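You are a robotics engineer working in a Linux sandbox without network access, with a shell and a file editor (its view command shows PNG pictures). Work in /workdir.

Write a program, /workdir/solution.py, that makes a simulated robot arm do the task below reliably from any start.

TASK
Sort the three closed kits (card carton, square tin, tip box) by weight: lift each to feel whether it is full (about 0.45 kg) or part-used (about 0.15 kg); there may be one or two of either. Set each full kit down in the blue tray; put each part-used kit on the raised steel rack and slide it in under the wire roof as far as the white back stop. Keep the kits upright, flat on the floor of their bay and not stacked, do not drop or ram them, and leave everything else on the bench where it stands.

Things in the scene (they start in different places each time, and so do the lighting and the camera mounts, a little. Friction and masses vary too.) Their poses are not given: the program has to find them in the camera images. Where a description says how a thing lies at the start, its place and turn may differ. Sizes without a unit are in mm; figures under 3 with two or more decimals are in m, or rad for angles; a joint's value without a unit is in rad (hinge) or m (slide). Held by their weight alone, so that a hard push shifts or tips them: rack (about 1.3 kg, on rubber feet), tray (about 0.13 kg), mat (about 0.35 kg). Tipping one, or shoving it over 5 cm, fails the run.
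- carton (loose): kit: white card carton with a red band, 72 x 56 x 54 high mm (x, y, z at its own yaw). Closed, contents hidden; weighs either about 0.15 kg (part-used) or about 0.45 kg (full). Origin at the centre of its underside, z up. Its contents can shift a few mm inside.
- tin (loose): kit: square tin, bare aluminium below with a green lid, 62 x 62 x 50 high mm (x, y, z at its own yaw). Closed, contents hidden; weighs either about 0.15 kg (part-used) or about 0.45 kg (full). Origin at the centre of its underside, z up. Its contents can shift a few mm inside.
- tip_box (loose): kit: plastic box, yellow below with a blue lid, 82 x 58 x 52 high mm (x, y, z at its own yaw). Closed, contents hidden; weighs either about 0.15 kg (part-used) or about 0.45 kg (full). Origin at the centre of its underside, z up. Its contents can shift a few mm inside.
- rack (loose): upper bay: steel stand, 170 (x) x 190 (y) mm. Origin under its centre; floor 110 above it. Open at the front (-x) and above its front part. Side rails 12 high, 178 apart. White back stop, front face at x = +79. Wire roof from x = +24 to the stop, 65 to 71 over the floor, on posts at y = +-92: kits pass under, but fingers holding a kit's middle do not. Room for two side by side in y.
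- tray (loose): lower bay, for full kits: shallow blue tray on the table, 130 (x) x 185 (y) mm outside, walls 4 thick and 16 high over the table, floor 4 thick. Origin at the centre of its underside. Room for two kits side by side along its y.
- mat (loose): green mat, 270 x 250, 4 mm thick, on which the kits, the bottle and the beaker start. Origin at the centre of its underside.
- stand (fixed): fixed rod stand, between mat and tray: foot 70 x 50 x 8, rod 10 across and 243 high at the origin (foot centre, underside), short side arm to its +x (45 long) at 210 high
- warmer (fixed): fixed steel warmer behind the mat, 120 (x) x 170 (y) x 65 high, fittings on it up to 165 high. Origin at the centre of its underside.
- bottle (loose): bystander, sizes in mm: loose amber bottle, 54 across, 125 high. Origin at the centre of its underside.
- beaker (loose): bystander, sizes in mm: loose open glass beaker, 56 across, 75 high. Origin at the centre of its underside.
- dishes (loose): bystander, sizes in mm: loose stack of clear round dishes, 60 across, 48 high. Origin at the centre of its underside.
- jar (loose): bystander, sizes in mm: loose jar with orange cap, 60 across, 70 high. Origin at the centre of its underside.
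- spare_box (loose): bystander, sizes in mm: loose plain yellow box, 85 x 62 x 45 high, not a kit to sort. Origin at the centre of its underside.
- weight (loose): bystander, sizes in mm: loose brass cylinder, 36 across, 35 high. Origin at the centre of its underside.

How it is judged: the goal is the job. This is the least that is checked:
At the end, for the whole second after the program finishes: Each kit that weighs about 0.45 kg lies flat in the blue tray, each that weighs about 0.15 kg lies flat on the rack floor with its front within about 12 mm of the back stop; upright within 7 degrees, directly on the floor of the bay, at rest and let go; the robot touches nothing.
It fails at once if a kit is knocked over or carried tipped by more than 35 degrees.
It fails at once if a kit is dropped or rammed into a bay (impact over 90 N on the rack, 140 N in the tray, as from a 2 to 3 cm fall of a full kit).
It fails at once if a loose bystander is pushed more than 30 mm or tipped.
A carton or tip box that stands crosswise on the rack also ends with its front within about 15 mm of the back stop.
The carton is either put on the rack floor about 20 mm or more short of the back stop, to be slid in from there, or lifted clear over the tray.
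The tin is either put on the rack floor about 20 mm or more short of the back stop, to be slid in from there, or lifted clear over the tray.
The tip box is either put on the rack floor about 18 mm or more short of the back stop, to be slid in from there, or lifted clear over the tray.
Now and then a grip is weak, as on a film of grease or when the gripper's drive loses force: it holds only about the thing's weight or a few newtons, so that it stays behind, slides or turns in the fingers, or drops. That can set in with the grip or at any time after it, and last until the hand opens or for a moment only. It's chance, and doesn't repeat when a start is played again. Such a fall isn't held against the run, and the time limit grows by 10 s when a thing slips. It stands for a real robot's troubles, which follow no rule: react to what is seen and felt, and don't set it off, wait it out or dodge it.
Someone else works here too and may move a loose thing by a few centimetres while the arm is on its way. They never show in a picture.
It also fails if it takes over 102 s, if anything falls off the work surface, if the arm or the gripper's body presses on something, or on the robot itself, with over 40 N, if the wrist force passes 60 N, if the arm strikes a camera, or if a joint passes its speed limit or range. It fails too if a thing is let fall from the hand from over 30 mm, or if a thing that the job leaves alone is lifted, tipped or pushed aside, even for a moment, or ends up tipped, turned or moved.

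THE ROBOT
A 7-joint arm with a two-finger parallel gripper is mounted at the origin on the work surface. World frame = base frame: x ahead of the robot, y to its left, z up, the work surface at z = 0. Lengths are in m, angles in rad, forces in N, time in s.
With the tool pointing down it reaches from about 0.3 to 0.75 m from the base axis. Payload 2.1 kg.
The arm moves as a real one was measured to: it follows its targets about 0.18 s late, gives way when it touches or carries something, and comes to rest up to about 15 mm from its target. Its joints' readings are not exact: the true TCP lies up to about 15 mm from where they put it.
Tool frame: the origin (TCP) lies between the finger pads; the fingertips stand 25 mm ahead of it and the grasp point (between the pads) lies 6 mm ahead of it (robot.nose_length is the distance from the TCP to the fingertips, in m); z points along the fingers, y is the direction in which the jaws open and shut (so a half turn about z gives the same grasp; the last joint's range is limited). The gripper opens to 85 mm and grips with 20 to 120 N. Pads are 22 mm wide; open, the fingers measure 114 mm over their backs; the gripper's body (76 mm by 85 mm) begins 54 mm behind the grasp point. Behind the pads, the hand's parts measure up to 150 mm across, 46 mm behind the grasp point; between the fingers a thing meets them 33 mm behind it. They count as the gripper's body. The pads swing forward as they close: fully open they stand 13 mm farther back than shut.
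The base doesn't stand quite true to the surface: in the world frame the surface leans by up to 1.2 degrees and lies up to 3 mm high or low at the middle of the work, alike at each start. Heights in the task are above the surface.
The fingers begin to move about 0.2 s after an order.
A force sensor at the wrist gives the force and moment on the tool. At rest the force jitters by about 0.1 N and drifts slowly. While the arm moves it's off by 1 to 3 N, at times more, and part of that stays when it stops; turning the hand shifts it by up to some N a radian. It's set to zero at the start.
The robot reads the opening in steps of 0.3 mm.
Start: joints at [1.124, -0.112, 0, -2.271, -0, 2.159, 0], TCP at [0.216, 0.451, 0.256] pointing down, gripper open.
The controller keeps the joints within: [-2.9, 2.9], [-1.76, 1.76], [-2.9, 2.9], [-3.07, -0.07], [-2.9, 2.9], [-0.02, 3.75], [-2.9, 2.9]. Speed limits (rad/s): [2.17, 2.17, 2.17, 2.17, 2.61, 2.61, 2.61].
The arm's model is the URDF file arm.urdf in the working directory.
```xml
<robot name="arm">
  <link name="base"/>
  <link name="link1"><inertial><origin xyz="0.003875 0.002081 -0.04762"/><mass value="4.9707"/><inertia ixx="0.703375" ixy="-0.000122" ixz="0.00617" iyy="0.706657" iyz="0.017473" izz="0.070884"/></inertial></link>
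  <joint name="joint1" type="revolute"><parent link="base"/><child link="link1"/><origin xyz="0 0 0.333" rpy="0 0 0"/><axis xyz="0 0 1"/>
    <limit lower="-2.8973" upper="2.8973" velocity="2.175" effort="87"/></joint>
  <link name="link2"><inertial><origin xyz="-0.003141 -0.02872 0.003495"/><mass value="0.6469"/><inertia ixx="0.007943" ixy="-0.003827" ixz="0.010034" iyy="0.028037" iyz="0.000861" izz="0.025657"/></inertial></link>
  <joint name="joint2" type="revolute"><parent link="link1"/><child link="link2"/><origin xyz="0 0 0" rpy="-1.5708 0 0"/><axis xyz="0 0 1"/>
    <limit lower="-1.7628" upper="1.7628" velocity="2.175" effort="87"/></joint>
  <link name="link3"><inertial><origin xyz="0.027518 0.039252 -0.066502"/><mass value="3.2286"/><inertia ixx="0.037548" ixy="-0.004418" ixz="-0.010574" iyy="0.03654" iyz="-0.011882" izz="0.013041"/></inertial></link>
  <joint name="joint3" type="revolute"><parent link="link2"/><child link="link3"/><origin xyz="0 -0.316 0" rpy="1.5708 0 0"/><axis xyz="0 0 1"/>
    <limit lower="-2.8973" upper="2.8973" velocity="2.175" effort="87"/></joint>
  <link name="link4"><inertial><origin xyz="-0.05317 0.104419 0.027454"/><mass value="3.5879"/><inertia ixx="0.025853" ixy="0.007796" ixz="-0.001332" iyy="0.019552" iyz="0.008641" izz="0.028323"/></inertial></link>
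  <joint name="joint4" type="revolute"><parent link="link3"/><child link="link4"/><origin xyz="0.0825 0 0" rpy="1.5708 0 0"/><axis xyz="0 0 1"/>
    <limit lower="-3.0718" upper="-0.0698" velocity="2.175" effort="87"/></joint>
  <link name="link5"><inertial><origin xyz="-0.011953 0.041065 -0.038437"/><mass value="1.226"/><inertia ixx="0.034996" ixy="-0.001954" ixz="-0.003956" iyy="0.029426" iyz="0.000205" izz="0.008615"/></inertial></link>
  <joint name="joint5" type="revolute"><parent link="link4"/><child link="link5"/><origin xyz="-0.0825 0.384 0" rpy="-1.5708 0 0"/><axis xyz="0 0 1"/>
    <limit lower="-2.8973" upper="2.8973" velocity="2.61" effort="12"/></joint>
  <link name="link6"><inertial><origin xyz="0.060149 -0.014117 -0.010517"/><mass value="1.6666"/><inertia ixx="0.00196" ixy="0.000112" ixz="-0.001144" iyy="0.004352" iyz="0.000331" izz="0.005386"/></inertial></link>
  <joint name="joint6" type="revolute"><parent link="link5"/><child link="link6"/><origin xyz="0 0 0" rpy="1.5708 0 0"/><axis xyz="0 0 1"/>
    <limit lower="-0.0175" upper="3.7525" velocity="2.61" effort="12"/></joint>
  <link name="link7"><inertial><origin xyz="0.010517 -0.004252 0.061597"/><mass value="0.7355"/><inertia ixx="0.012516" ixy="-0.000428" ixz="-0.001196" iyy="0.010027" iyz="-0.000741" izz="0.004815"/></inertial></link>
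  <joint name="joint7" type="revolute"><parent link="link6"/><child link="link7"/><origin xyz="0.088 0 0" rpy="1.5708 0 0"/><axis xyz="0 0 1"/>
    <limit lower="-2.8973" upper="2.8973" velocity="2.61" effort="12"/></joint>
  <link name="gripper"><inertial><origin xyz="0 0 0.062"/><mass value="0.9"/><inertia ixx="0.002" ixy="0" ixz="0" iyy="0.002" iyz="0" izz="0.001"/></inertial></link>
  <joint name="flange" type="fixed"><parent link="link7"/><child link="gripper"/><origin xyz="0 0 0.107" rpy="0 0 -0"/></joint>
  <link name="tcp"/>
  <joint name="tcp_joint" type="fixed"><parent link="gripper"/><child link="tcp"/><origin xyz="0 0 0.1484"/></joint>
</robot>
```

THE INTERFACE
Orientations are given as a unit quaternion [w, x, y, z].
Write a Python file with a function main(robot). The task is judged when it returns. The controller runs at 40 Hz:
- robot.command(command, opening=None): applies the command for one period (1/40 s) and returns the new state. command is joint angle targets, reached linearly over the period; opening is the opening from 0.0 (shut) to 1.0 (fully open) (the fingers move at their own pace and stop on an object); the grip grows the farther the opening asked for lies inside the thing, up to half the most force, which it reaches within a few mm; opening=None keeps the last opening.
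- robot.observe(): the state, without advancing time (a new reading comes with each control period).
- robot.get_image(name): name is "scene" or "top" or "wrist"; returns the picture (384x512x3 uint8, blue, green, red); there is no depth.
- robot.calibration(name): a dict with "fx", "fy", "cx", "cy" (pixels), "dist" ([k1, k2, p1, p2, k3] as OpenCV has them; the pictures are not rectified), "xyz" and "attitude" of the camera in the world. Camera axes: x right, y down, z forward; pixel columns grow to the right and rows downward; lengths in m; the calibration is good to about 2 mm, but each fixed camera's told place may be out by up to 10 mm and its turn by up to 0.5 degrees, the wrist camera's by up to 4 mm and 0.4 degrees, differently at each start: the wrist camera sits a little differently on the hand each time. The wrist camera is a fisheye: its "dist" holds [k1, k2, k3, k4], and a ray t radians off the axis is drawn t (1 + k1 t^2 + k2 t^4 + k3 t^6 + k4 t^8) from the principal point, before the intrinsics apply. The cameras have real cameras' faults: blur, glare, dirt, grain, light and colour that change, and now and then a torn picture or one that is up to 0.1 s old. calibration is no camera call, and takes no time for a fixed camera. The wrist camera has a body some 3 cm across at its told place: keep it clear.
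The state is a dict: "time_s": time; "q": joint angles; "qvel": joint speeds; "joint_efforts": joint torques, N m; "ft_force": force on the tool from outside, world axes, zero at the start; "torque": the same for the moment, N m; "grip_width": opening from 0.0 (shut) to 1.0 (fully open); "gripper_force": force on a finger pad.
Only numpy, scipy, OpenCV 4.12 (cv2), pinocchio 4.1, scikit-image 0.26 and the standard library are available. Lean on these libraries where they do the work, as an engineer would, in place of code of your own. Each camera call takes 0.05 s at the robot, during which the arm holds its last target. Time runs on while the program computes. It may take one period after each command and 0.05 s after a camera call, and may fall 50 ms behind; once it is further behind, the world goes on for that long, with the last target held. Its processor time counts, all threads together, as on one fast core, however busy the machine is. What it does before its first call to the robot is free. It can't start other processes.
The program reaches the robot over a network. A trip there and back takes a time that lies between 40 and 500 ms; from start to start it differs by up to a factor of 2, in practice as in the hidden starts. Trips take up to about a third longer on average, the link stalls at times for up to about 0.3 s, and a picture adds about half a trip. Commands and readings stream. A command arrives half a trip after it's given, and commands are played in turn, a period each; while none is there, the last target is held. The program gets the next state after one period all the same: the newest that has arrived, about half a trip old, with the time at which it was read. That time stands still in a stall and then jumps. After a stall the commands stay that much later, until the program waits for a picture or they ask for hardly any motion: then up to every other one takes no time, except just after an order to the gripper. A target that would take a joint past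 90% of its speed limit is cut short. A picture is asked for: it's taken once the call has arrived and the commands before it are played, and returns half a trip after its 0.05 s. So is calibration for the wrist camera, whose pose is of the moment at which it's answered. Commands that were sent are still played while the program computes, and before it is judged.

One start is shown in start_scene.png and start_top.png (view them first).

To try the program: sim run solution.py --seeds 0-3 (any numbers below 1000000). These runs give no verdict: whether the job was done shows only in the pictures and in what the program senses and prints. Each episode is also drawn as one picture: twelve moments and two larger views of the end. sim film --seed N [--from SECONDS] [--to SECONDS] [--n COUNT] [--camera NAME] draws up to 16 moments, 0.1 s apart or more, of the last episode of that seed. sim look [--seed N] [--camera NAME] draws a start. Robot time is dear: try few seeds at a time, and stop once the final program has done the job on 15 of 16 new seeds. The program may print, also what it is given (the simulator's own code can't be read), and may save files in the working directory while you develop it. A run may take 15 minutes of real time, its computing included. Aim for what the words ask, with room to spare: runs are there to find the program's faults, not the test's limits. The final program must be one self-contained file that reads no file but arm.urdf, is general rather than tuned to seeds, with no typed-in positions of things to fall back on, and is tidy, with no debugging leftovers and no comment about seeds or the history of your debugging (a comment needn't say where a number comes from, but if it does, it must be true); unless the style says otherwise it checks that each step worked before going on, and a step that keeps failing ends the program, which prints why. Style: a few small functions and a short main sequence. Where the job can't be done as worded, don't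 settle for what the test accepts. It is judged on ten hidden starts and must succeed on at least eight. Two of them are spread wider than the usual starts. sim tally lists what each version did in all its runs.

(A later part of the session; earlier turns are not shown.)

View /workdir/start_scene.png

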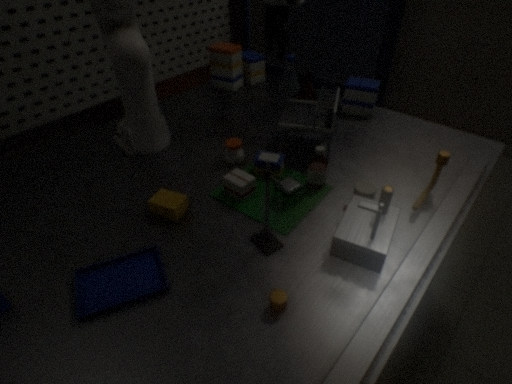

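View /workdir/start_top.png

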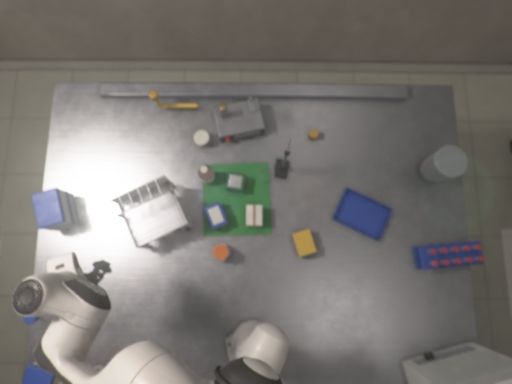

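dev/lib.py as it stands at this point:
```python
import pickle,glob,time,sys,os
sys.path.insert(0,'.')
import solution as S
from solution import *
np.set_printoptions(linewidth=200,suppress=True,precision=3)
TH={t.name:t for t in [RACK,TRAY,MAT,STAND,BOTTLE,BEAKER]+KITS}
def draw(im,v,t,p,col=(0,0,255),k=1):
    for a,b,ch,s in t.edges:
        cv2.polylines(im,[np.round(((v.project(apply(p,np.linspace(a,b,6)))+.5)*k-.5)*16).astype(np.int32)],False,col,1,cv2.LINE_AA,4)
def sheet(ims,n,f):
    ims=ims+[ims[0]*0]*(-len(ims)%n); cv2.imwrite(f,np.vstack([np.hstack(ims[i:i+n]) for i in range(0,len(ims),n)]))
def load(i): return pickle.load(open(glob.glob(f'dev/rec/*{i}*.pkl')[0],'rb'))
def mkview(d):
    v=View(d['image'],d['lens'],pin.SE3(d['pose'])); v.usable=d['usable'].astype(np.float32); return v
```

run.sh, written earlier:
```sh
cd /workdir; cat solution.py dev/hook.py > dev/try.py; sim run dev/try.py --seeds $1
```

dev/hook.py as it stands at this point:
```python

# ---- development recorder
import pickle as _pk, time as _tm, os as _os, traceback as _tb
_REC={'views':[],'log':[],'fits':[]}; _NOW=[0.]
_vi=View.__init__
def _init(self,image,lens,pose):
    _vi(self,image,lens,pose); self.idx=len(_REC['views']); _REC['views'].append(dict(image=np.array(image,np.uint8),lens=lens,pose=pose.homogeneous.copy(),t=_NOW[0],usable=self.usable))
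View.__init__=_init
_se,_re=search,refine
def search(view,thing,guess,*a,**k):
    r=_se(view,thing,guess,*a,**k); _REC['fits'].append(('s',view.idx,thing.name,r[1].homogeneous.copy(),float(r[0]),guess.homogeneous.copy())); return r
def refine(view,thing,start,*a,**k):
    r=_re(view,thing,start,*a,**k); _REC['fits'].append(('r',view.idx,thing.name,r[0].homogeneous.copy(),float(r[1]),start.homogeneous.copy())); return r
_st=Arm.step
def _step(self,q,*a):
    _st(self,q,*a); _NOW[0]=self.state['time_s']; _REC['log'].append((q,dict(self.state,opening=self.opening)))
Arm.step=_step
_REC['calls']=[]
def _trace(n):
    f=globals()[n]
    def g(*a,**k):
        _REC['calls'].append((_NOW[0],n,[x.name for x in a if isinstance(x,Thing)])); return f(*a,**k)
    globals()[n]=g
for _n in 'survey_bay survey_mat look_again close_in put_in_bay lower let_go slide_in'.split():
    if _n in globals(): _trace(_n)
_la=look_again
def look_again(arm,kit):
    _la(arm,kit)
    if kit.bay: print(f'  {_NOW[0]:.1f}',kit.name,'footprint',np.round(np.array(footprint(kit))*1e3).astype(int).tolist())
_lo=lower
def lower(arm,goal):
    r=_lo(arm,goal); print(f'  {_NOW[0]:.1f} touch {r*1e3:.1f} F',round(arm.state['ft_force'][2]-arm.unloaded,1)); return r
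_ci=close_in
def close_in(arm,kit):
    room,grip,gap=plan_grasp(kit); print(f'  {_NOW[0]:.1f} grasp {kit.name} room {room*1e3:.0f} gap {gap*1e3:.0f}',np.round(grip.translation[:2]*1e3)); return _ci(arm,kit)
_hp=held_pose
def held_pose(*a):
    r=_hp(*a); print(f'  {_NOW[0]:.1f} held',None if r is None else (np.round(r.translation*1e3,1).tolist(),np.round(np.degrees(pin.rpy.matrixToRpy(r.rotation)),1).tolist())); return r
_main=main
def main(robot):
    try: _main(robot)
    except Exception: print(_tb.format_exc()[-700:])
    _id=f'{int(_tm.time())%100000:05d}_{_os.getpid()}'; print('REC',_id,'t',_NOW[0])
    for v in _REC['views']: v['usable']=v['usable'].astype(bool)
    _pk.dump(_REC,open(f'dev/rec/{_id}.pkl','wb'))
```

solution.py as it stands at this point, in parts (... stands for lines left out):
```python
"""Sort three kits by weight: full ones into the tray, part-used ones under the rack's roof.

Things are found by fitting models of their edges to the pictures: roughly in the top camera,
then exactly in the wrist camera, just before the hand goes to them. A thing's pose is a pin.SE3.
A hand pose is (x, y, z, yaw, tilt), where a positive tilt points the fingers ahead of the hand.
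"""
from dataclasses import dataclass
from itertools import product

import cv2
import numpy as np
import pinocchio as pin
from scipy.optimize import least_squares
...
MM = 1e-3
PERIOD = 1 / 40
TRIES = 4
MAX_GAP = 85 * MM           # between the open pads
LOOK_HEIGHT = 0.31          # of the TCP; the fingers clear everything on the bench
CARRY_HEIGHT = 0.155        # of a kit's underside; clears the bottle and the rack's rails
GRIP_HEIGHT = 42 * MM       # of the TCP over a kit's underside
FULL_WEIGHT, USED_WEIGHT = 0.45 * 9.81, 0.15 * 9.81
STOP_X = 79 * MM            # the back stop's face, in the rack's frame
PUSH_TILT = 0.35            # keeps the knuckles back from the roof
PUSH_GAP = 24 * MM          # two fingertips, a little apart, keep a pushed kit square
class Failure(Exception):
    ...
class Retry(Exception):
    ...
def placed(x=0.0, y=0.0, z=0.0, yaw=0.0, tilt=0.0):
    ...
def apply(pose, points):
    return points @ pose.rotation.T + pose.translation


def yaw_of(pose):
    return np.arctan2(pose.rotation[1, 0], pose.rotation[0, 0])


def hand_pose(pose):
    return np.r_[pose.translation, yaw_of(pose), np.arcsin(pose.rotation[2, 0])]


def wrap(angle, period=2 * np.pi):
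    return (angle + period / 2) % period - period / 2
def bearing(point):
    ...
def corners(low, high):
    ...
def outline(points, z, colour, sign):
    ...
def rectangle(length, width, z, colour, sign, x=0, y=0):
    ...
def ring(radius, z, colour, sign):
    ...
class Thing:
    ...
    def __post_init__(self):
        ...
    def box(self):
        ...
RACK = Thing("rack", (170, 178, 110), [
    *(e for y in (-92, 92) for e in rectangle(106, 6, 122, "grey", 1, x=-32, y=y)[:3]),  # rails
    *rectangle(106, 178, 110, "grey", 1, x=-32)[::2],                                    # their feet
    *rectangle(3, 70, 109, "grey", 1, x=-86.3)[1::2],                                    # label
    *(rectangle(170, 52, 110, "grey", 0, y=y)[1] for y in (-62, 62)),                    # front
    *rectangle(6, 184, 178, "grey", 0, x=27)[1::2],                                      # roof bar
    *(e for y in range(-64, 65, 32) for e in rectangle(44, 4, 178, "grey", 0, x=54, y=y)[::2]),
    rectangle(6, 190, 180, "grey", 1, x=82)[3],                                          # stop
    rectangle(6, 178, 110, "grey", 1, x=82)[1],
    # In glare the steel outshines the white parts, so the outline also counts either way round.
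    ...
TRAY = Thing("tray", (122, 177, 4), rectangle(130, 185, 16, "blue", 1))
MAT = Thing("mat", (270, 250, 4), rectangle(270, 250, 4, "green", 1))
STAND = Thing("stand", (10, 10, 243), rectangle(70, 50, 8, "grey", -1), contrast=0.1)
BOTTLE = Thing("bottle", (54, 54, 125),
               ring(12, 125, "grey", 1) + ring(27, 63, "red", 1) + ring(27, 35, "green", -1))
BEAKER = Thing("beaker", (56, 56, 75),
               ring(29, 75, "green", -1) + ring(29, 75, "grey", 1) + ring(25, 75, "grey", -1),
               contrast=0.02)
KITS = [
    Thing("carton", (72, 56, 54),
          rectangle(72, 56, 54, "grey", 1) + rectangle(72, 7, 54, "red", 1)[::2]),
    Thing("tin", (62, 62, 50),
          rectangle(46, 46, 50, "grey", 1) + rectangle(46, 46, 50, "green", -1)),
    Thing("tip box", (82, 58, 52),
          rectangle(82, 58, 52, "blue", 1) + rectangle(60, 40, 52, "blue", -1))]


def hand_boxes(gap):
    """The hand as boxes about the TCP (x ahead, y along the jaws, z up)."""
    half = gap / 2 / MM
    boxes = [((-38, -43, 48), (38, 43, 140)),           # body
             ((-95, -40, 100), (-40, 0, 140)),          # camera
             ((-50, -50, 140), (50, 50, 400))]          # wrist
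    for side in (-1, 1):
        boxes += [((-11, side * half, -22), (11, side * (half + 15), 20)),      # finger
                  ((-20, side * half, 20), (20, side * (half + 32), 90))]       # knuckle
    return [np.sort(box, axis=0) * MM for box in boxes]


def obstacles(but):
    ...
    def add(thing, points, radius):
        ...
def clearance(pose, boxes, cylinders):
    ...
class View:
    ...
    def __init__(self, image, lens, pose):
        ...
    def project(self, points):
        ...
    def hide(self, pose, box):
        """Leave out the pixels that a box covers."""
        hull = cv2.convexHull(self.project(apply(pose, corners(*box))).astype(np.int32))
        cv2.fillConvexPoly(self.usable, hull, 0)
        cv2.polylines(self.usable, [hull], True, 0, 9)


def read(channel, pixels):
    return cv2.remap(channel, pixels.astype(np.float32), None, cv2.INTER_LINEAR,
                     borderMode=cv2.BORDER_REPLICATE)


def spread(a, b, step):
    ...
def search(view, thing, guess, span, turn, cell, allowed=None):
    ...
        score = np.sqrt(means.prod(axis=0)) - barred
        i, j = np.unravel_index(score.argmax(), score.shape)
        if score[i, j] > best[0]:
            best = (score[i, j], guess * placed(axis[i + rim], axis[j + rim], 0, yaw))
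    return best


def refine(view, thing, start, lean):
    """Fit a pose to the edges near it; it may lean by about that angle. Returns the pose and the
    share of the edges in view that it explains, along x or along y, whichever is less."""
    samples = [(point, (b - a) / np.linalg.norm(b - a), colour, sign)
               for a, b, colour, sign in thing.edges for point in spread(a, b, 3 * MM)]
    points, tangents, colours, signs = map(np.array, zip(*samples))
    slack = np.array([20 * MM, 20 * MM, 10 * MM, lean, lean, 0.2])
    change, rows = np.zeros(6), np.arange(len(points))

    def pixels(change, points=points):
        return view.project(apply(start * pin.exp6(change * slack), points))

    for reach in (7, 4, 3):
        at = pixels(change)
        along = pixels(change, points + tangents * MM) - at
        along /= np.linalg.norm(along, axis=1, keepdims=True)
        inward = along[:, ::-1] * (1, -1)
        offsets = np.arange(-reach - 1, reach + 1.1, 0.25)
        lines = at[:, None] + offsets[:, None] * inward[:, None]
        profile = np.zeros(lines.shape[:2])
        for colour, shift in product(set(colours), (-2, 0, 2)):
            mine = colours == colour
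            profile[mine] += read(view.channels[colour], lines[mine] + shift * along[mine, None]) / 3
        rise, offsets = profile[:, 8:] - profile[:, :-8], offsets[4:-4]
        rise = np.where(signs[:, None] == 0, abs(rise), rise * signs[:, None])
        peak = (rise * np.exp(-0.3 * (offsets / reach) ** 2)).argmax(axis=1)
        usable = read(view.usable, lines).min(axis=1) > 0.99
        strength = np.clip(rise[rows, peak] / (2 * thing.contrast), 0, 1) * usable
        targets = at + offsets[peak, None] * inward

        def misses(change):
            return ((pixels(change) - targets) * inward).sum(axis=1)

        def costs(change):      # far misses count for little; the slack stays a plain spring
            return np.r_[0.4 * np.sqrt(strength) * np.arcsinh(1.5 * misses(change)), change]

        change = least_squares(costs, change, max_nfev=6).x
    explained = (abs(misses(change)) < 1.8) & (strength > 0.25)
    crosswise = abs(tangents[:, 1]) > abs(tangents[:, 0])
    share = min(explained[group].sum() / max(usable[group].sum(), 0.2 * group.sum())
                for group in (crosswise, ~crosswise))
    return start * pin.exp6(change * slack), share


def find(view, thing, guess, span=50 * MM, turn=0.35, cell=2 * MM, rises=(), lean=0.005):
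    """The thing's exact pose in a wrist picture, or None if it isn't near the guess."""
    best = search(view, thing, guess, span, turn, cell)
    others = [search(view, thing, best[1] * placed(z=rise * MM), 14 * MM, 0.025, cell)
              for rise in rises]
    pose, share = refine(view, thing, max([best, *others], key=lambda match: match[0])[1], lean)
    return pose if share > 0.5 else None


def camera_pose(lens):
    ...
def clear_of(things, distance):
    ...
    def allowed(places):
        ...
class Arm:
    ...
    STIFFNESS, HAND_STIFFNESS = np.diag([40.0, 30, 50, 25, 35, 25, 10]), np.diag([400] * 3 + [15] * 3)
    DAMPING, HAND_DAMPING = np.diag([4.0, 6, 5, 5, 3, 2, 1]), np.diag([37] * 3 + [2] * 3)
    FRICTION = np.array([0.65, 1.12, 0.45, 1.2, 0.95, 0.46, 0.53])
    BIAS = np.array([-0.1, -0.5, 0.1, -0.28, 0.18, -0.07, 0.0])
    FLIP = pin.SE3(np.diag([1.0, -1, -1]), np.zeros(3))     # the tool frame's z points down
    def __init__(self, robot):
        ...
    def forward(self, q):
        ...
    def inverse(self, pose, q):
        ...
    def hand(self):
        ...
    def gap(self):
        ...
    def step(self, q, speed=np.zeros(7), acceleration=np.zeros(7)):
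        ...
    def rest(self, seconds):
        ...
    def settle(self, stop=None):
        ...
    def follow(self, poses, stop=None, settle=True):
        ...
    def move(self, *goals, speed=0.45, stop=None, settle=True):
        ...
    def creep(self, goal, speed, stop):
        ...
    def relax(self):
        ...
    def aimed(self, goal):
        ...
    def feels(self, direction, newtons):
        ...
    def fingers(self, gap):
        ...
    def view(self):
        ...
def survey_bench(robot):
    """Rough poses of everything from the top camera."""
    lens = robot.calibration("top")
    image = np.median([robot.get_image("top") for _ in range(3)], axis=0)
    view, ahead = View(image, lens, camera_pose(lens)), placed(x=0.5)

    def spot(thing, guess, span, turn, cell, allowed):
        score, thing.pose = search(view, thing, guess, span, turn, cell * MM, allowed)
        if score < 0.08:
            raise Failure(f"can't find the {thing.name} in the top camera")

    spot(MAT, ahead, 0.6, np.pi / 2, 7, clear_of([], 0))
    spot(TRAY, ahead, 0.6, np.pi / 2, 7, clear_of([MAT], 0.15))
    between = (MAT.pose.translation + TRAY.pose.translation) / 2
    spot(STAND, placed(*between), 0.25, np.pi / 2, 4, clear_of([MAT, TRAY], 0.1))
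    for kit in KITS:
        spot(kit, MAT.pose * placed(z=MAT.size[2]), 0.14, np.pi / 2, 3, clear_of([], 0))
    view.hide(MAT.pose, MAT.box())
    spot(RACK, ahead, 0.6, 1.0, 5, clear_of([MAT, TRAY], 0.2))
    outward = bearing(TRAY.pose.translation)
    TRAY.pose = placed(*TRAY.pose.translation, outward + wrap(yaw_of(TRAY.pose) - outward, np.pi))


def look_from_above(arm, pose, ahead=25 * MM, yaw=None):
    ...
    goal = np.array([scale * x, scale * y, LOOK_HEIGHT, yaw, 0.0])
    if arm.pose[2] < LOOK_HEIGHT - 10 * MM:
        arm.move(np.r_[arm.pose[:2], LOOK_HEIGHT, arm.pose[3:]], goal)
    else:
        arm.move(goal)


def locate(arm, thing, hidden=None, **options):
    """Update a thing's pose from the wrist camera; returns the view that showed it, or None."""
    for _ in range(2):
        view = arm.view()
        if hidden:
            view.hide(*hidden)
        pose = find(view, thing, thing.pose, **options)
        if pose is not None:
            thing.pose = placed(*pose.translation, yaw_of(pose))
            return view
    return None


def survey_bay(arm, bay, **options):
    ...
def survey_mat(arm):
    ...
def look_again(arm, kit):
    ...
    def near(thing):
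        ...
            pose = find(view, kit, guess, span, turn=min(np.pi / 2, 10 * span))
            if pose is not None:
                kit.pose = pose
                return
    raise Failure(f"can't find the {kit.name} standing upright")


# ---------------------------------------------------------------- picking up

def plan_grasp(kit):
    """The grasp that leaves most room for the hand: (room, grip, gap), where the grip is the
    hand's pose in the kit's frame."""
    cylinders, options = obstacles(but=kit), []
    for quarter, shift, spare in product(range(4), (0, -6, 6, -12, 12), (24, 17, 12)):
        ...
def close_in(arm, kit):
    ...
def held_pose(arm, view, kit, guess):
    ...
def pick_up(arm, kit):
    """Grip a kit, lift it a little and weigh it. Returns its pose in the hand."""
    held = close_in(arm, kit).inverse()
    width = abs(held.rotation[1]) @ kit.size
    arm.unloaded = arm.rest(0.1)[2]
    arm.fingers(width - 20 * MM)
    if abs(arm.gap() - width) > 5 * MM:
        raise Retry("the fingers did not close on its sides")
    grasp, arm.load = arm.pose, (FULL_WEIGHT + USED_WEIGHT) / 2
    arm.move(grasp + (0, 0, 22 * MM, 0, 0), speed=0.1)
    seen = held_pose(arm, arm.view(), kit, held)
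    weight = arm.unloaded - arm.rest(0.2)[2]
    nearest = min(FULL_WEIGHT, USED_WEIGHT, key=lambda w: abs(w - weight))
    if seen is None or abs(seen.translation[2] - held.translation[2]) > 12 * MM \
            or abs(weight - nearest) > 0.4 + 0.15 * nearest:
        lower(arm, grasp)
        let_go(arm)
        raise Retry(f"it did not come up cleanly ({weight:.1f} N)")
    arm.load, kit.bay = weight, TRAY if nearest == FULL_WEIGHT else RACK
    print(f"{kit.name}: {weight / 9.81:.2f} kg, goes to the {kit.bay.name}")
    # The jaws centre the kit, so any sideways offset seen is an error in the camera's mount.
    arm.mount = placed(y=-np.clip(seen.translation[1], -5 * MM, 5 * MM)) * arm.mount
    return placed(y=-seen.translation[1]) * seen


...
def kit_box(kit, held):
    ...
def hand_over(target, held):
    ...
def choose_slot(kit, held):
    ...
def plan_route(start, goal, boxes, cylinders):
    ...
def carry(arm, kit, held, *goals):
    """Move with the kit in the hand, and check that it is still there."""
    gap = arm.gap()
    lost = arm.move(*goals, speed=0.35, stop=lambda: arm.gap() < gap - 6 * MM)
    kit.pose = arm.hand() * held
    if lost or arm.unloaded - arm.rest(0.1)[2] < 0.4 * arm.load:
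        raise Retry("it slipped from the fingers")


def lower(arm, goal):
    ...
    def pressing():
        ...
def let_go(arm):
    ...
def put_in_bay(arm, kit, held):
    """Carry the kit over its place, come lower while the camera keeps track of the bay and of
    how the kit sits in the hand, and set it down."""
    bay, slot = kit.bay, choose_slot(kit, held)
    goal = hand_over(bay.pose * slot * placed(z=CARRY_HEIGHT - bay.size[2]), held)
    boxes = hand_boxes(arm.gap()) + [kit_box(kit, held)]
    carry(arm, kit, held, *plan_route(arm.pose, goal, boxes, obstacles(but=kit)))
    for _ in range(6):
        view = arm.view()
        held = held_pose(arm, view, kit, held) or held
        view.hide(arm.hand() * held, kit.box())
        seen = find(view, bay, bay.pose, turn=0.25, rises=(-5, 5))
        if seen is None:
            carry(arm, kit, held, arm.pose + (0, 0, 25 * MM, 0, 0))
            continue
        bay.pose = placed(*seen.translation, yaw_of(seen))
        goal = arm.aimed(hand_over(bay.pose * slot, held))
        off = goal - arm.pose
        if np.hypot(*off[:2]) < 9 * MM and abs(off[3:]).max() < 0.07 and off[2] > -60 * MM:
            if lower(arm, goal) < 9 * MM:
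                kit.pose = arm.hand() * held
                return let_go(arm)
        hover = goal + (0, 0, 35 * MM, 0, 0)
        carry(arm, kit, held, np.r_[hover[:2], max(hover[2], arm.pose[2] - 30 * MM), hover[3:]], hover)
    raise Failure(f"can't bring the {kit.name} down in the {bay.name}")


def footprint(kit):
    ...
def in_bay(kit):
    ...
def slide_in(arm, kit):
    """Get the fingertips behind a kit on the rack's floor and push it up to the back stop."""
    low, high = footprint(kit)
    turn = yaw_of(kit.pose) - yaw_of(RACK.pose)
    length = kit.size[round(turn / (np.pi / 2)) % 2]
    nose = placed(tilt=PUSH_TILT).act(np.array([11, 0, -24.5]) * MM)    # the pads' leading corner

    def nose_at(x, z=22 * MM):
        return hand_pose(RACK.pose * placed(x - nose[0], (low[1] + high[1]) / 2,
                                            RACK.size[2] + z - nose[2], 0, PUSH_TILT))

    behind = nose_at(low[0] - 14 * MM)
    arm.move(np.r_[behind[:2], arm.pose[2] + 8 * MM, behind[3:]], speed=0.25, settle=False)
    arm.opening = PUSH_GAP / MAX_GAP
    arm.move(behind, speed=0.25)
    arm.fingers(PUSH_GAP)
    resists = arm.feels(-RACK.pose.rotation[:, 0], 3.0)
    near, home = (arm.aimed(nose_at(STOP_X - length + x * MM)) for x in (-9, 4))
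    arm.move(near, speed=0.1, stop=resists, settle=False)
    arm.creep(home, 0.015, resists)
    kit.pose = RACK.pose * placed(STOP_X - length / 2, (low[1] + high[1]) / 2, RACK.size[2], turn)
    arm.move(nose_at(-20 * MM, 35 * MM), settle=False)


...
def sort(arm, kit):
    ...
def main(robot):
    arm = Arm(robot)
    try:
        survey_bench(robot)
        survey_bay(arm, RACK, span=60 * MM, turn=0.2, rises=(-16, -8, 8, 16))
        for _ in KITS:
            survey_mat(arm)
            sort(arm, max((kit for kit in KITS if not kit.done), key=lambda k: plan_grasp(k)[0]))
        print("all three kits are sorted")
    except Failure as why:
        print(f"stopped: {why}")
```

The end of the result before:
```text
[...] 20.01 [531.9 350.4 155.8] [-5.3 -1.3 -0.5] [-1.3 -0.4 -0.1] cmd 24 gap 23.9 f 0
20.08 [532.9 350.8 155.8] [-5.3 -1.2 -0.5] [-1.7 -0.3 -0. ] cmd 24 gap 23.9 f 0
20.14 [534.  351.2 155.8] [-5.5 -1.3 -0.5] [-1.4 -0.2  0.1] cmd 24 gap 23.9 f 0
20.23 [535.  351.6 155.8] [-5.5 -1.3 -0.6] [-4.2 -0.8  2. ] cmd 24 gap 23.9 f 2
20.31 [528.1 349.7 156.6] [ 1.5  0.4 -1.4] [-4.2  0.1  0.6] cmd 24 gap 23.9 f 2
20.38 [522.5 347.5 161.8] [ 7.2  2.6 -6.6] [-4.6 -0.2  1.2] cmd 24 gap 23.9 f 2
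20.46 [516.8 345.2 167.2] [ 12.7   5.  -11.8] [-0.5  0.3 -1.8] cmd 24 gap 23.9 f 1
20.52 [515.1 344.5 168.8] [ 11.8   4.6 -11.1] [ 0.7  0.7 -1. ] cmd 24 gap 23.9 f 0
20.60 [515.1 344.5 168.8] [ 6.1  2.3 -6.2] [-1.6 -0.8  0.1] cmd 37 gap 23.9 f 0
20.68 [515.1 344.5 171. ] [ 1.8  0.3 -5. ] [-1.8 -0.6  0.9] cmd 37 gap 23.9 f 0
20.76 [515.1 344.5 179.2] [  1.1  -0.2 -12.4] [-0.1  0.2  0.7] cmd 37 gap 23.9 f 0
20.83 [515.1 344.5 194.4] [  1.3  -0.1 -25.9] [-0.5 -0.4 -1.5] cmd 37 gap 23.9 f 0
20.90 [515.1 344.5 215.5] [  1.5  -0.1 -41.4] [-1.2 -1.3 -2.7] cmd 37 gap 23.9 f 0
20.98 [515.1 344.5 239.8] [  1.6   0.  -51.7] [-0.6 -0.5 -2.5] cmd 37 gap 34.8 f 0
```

```bash
cd /workdir; python - <<'E'
s=open('solution.py').read()
a=s.index('KITS = ['); b=s.index('def hand_boxes')
s=s[:a]+'''TAPE = rectangle(74, 7, 54, "blue", -1)
KITS = [    # The lids are drawn as they appear, about 1 mm wider all round than the bodies.
    # The carton's sides can be as white as its top, so the ends of its tape count for more.
    Thing("carton", (72, 56, 54), rectangle(74, 58, 54, "grey", 1) + TAPE + 5 * TAPE[1::2]),
    Thing("tin", (62, 62, 50),
          rectangle(47, 47, 50, "grey", 1) + rectangle(47, 47, 50, "green", -1)),
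    Thing("tip box", (82, 58, 52),
          rectangle(84, 60, 52, "blue", 1) + rectangle(61.5, 41, 52, "blue", -1))]


'''+s[b:]
s=s.replace('''def refine(view, thing, start, lean):
    """Fit a pose to the edges near it; it may lean by about that angle. Returns the pose and the
    share of the edges in view that it explains, along x or along y, whichever is less."""''','''def refine(view, thing, start, lift, lean):
    """Fit a pose to the edges near it, letting it rise by about lift and tip by about lean. Returns
    the pose and the share of the edges in view that it explains, along x or y, whichever is less."""''')
s=s.replace("slack = np.array([20 * MM, 20 * MM, 10 * MM, lean","slack = np.array([20 * MM, 20 * MM, lift, lean")
s=s.replace("cell=2 * MM, rises=(), lean=0.005):","cell=2 * MM, rises=(), lift=10 * MM,\n         lean=0.005):").replace("match[0])[1], lean)","match[0])[1], lift, lean)")
s=s.replace("return pose if share > 0.5 else None","return pose if share > 0.45 else None")
a=s.index('def locate'); b=s.index('# ---------------------------------------------------------------- picking up')
s=s[:a]+'''def locate(arm, thing, covers=(), **options):
    """Update a thing's pose from the wrist camera, leaving out what some kits cover of it.
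    Returns the view that showed it, or None."""
    for _ in range(2):
        view = arm.view()
        pose = find(view.without(covers), thing, thing.pose, **options)
        if pose is not None:
            thing.pose = level(pose)
            return view
    return None


def survey(arm, place, **options):
    """Look at the mat or a bay from above, from a second spot if need be, and update its pose."""
    for ahead in (25 * MM, -20 * MM):
        look_from_above(arm, place.pose, ahead, None if place is MAT else yaw_of(place.pose))
        view = locate(arm, place, [kit for kit in KITS if kit.bay is place], span=65 * MM,
                      turn=0.25, cell=4 * MM if place is MAT else 2 * MM, **options)
        if view:
            return view
    raise Failure(f"can't see the {place.name} from above")


def survey_mat(arm, unseen=()):
    """Update the mat and what stands on and beside it. Things that the wrist camera has not yet
    seen shift with the mat, which takes out most of the top camera's error."""
    before = MAT.pose
    view = survey(arm, MAT)
    for thing in unseen:
        thing.pose = placed(*MAT.pose.translation - before.translation) * thing.pose
    top = MAT.pose * placed(z=MAT.size[2])
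    waiting = [kit for kit in KITS if not kit.done]
    for kit in waiting:
        guess = placed(*kit.pose.translation[:2], top.translation[2], yaw_of(kit.pose))
        kit.pose = find(view, kit, guess, span=60 * MM, turn=0.5, lift=1 * MM) or kit.pose
    for thing, others in ((BOTTLE, waiting), (BEAKER, [*waiting, BOTTLE])):
        thing.pose = search(view, thing, top, 0.125, 0, 2 * MM, clear_of(others, 60 * MM))[1]
    STAND.pose = find(view, STAND, STAND.pose, span=40 * MM, lift=1 * MM) or STAND.pose
    return view


def look_again(arm, kit):
    """Find a kit round the place where the hand last had it."""
    def distance(place):
        return np.linalg.norm((kit.pose.translation - place.pose.translation)[:2])

    def seen_in(view, span, floors):
        for floor in floors:
            guess = placed(*kit.pose.translation[:2], floor, yaw_of(kit.pose))
            pose = find(view, kit, guess, span, turn=min(np.pi / 2, 10 * span), lift=1 * MM)
            if pose is not None:
                kit.pose = pose
                return True
        return False

    arm.load = 0.0
    place = min((MAT, TRAY, RACK), key=distance)
    view = survey_mat(arm) if place is MAT else survey(arm, place)
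    floors = [thing.pose.translation[2] + thing.size[2] for thing in (place, MAT)]
    if seen_in(view, 0.05, floors[:1]) or seen_in(view, 0.16, floors):
        return
    for ahead in (25 * MM, -60 * MM):
        look_from_above(arm, kit.pose, ahead)
        if seen_in(arm.view(), 0.2, [*floors, floors[1] + kit.size[2]]):
            return
    raise Failure(f"can't find the {kit.name} standing upright")


'''+s[b:]
s=s.replace('''def hand_pose(pose):''','''def level(pose):
    return placed(*pose.translation, yaw_of(pose))


def hand_pose(pose):''')
s=s.replace('''        cv2.polylines(self.usable, [hull], True, 0, 9)
''','''        cv2.polylines(self.usable, [hull], True, 0, 9)

    def without(self, things):
        view = copy(self)
        view.usable = self.usable.copy()
        for thing in things:
            view.hide(thing.pose, thing.box())
        return view
''').replace("from dataclasses","from copy import copy\nfrom dataclasses")
s=s.replace("    view.hide(MAT.pose, MAT.box())\n","    view = view.without([MAT])\n")
s=s.replace('''        view.hide(arm.hand() * held, kit.box())
        seen = find(view, bay, bay.pose, turn=0.25, rises=(-5, 5))''','''        kit.pose = arm.hand() * held
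        covers = [other for other in KITS if other.bay is bay]
        seen = find(view.without(covers), bay, bay.pose, turn=0.25, rises=(-5, 5))''').replace("bay.pose = placed(*seen.translation, yaw_of(seen))","bay.pose = level(seen)")
s=s.replace('''        lower(arm, grasp)
        let_go(arm)''','''        if arm.gap() > width - 5 * MM:
            lower(arm, grasp)
        let_go(arm)''')
s=s.replace('''        survey_bay(arm, RACK, span=60 * MM, turn=0.2, rises=(-16, -8, 8, 16))
        for _ in KITS:
            survey_mat(arm)
''','''        survey(arm, RACK, rises=(-16, -8, 8, 16))
        for turn in range(len(KITS)):
            survey_mat(arm, unseen=[] if turn else [TRAY, STAND, *KITS])
''')
s=s.replace('''    arm.move(nose_at(-20 * MM, 35 * MM), settle=False)''','''    arm.move(nose_at(-20 * MM, 35 * MM), settle=False)
    arm.opening = 1.0''')
open('solution.py','w').write(s)
h=open('dev/hook.py').read().replace("'survey_bay survey_mat","'survey survey_mat"); open('dev/hook.py','w').write(h)
E
cat > dev/refit.py <<'E'
from lib import *
for i in sys.argv[1:]:
    r=load(i)
    for k,j,n,p,q,g in r['fits']:
        if k=='r' and TH[n] in KITS:
            d=r['views'][j]; v=mkview(d)
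            if v.usable[220,300]==0: v.usable[:250]=1
            p2,q2=refine(v,TH[n],search(v,TH[n],pin.SE3(g),.01,.05,.002)[1],.01,.005); print(j,n,'camz %.3f'%d['pose'][2,3],p[:3,3],round(q,2),'->',p2.translation,round(q2,2))
E
python dev/refit.py 19827 19929; bash dev/run.sh 0,2,3,4
```

```text
2 carton camz 0.427 [ 0.457 -0.098  0.022] 1.0 -> [ 0.457 -0.1    0.014] 1.0
2 tin camz 0.427 [0.453 0.045 0.021] 1.0 -> [0.453 0.046 0.014] 1.0
2 tip box camz 0.427 [ 0.575 -0.015  0.021] 1.0 -> [ 0.578 -0.014  0.011] 1.0
3 carton camz 0.231 [ 0.449 -0.095  0.016] 0.45 -> [ 0.45  -0.095  0.017] 0.53
4 carton camz 0.231 [ 0.449 -0.095  0.016] 0.45 -> [ 0.45  -0.095  0.018] 0.48
5 carton camz 0.427 [ 0.453 -0.102  0.023] 1.0 -> [ 0.454 -0.102  0.014] 1.0
6 carton camz 0.231 [ 0.448 -0.095  0.015] 0.45 -> [ 0.448 -0.096  0.019] 0.46
7 carton camz 0.231 [ 0.448 -0.095  0.015] 0.45 -> [ 0.449 -0.096  0.019] 0.46
8 carton camz 0.427 [ 0.453 -0.102  0.023] 1.0 -> [ 0.454 -0.102  0.014] 1.0
9 carton camz 0.232 [ 0.448 -0.095  0.015] 0.45 -> [ 0.449 -0.096  0.019] 0.46
10 carton camz 0.232 [ 0.448 -0.095  0.015] 0.45 -> [ 0.449 -0.096  0.019] 0.46
11 carton camz 0.427 [ 0.453 -0.102  0.023] 1.0 -> [ 0.454 -0.102  0.014] 1.0
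12 carton camz 0.232 [ 0.448 -0.095  0.015] 0.45 -> [ 0.449 -0.096  0.019] 0.46
13 carton camz 0.232 [ 0.448 -0.095  0.015] 0.45 -> [ 0.449 -0.096  0.019] 0.46
14 carton camz 0.427 [ 0.453 -0.102  0.023] 1.0 -> [ 0.454 -0.102  0.014] 1.0
2 carton camz 0.427 [0.596 0.143 0.021] 1.0 -> [0.599 0.144 0.011] 1.0
2 tin camz 0.427 [0.56  0.017 0.012] 1.0 -> [0.561 0.016 0.005] 1.0
2 tip box camz 0.427 [0.475 0.116 0.015] 1.0 -> [0.474 0.116 0.006] 1.0
3 tip box camz 0.222 [0.47  0.12  0.012] 1.0 -> [0.472 0.122 0.007] 1.0
4 tip box camz 0.219 [0.471 0.121 0.012] 1.0 -> [0.473 0.122 0.007] 1.0
5 tip box camz 0.195 [0.474 0.118 0.034] 1.0 -> [0.475 0.12  0.03 ] 1.0
6 tip box camz 0.323 [0.521 0.34  0.161] 1.0 -> [0.523 0.341 0.158] 1.0
7 tip box camz 0.428 [0.587 0.37  0.119] 0.71 -> [0.59  0.37  0.112] 0.76
8 carton camz 0.427 [0.596 0.145 0.018] 1.0 -> [0.599 0.147 0.008] 1.0
8 tin camz 0.427 [0.558 0.019 0.013] 1.0 -> [0.559 0.018 0.006] 1.0
9 tin camz 0.218 [0.555 0.022 0.01 ] 0.98 -> [0.556 0.023 0.007] 0.98
10 tin camz 0.198 [0.546 0.012 0.045] 0.42 -> [0.54  0.009 0.037] 0.29
11 tin camz 0.427 [0.558 0.017 0.009] 1.0 -> [0.559 0.017 0.002] 1.0
12 tin camz 0.215 [0.555 0.021 0.01 ] 1.0 -> [0.557 0.023 0.006] 1.0
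13 tin camz 0.215 [0.555 0.021 0.011] 1.0 -> [0.557 0.022 0.007] 1.0
14 tin camz 0.195 [0.557 0.021 0.034] 0.93 -> [0.557 0.023 0.032] 0.96
15 tin camz 0.321 [0.488 0.429 0.16 ] 0.93 -> [0.491 0.43  0.156] 0.31
16 tin camz 0.427 [0.564 0.459 0.124] 0.81 -> [0.565 0.461 0.12 ] 0.81
17 carton camz 0.427 [0.596 0.145 0.018] 1.0 -> [0.599 0.147 0.009] 1.0
18 carton camz 0.227 [0.595 0.15  0.012] 0.99 -> [0.595 0.152 0.008] 1.0
19 carton camz 0.190 [0.593 0.151 0.028] 1.0 -> [0.593 0.153 0.023] 1.0
20 carton camz 0.318 [ 0.54  -0.294  0.157] 0.7 -> [ 0.537 -0.292  0.152] 0.64
21 carton camz 0.205 [ 0.563 -0.324  0.043] 0.84 -> [ 0.56  -0.322  0.038] 0.67
22 carton camz 0.427 [ 0.567 -0.327  0.021] 1.0 -> [ 0.568 -0.329  0.013] 1.0
seed 0: ran (49.47 s, 2.43 s of it while the program computed)
  peaks (forces smoothed over 0.04 s; joint_speed as a share of its limit): {'wrist_N': 14.56, 'joint_speed': 0.62}
  printed:
      6.1 grasp carton room 57 gap 80 [0. 0.]
      11.2 held ([-12.9, 2.9, -45.3], [0.3, -0.3, 0.3])
    carton: 0.16 kg, goes to the rack
      14.7 held ([1.6, 0.3, -49.7], [0.4, -1.6, 0.2])
      16.0 held ([2.6, 0.6, -49.2], [0.7, -2.7, 0.3])
      17.7 touch 1.6 F 4.2
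      24.6 carton footprint [[6, -75, 109], [78, -19, 163]]
      26.6 grasp tin room 48 gap 85 [0. 0.]
      33.5 held ([-9.8, -6.8, -48.2], [0.4, 0.6, 0.3])
    tin: 0.17 kg, goes to the rack
      36.2 held ([-10.6, 4.2, -46.0], [-0.7, 0.6, 0.0])
      37.5 touch 21.7 F 5.4
      38.4 held ([-11.0, 3.6, -45.1], [-1.3, 0.6, -0.1])
      39.4 touch 22.0 F 2.4
      40.2 held ([-10.8, 3.4, -45.6], [-1.5, 0.6, -0.1])
      41.3 touch 21.4 F 5.4
      42.1 held ([-11.0, 3.3, -45.0], [-1.7, 0.6, -0.2])
      43.2 touch 22.1 F 2.4
      44.2 held ([-10.9, 3.3, -45.2], [-1.7, 0.6, -0.2])
      45.3 touch 21.8 F 5.4
      46.1 held ([-10.8, 3.3, -45.2], [-1.7, 0.5, -0.2])
      47.2 touch 24.8 F 6.0
    stopped: can't bring the tin down in the rack
    REC 20198_16874 t 48.0417
seed 2: ran (59.85 s, 2.16 s of it while the program computed)
  peaks (forces smoothed over 0.04 s; joint_speed as a share of its limit): {'wrist_N': 7.53, 'joint_speed': 0.62}; upsets: ['rack was moved 19 mm at 13.6 s']
  printed:
      5.6 grasp tin room 52 gap 85 [0. 0.]
      11.4 held ([-0.5, 1.5, -42.7], [0.0, 0.1, -90.4])
    tin: 0.13 kg, goes to the rack
      14.0 held ([1.1, 0.8, -45.3], [-0.1, 0.3, -90.4])
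      15.3 held ([1.4, 1.1, -45.7], [-0.1, 0.6, -90.3])
      17.2 touch -2.0 F 3.7
      24.0 tin footprint [[16, -78, 110], [79, -15, 160]]
      26.2 grasp carton room 55 gap 80 [0. 0.]
      31.5 held ([0.9, 0.4, -43.8], [0.1, -0.9, -0.3])
    carton: 0.48 kg, goes to the tray
      35.0 held ([1.9, -0.1, -43.6], [-0.2, -1.8, -0.4])
      36.5 held ([2.1, -0.4, -43.2], [-0.2, -2.1, -0.5])
      38.6 touch 2.5 F 4.6
      40.8 carton footprint [[-40, -77, 4], [33, -21, 58]]
      43.2 grasp tip box room 18 gap 70 [0. 0.]
      48.3 held ([2.3, -0.5, -42.6], [-0.2, -2.1, -0.1])
    tip box: 0.44 kg, goes to the tray
      51.7 held ([3.5, -0.1, -42.6], [-0.6, -3.0, -0.2])
      53.2 held ([4.4, -0.3, -42.3], [-0.5, -4.1, -0.5])
      54.4 held ([4.9, -0.9, -41.5], [-1.2, -4.7, -0.6])
      56.0 touch 3.0 F 1.6
      58.1 tip box footprint [[-36, 18, 4], [46, 77, 56]]
    all three kits are sorted
    REC 20208_16872 t 58.1083
seed 3: ran (64.76 s, 2.33 s of it while the program computed)
  peaks (forces smoothed over 0.04 s; joint_speed as a share of its limit): {'wrist_N': 9.48, 'joint_speed': 0.65}; upsets: ['rack was moved 25 mm at 3.8 s']
  printed:
      7.0 grasp tip box room 58 gap 82 [0. 0.]
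      13.0 held ([2.1, 1.3, -44.7], [0.2, -1.8, -0.1])
    tip box: 0.48 kg, goes to the tray
      16.6 held ([3.6, -1.1, -43.7], [-1.4, -3.3, -0.4])
      18.2 held ([5.0, -1.2, -46.0], [-1.2, -3.9, -0.5])
      19.9 touch 5.6 F 1.0
      22.0 tip box footprint [[-46, -76, 4], [37, -18, 56]]
      23.8 grasp carton room 58 gap 80 [0. 0.]
      29.1 held ([-11.5, 1.3, -42.6], [1.3, -1.2, -0.8])
    carton: 0.12 kg, goes to the rack
      32.7 held ([-7.3, 0.7, -41.2], [2.7, -3.3, -2.8])
      34.6 touch 5.1 F 5.0
      41.9 carton footprint [[7, -77, 110], [79, -21, 164]]
      44.4 grasp tin room 22 gap 85 [0. 0.]
      49.7 held ([-1.6, -2.1, -44.5], [-0.1, 0.0, 0.6])
    tin: 0.16 kg, goes to the rack
      53.6 held ([0.1, 0.5, -46.9], [-0.7, 0.1, -0.3])
      55.6 touch -1.6 F 4.3
      62.9 tin footprint [[18, 17, 110], [80, 79, 160]]
    all three kits are sorted
    REC 20216_16877 t 62.875
seed 4: ran (47.2 s, 2.17 s of it while the program computed)
  peaks (forces smoothed over 0.04 s; joint_speed as a share of its limit): {'wrist_N': 14.76, 'joint_speed': 0.54}
  printed:
      6.3 grasp carton room 39 gap 80 [0. 0.]
      12.3 held None
      13.8 touch 0.1 F 3.8
    carton: it did not come up cleanly (4.6 N)
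      16.1 grasp carton room 40 gap 80 [0. 0.]
      22.2 held None
      23.7 touch 0.1 F 3.8
    carton: it did not come up cleanly (4.8 N)
      26.1 grasp carton room 40 gap 80 [0. 0.]
      32.1 held None
      33.0 touch 11.6 F -1.4
    carton: it did not come up cleanly (0.3 N)
      35.5 grasp carton room 41 gap 80 [0. 0.]
      41.6 held None
      43.0 touch 0.2 F 3.7
    carton: it did not come up cleanly (4.2 N)
    stopped: the carton is not in its place after 4 tries
    REC 20193_16876 t 45.375
seed 0 drawn, picture: /workdir/pics/film_11_0.png
seed 2 drawn, picture: /workdir/pics/film_11_2.png
seed 3 drawn, picture: /workdir/pics/film_11_3.png
seed 4 drawn, picture: /workdir/pics/film_11_4.png
4 run
```

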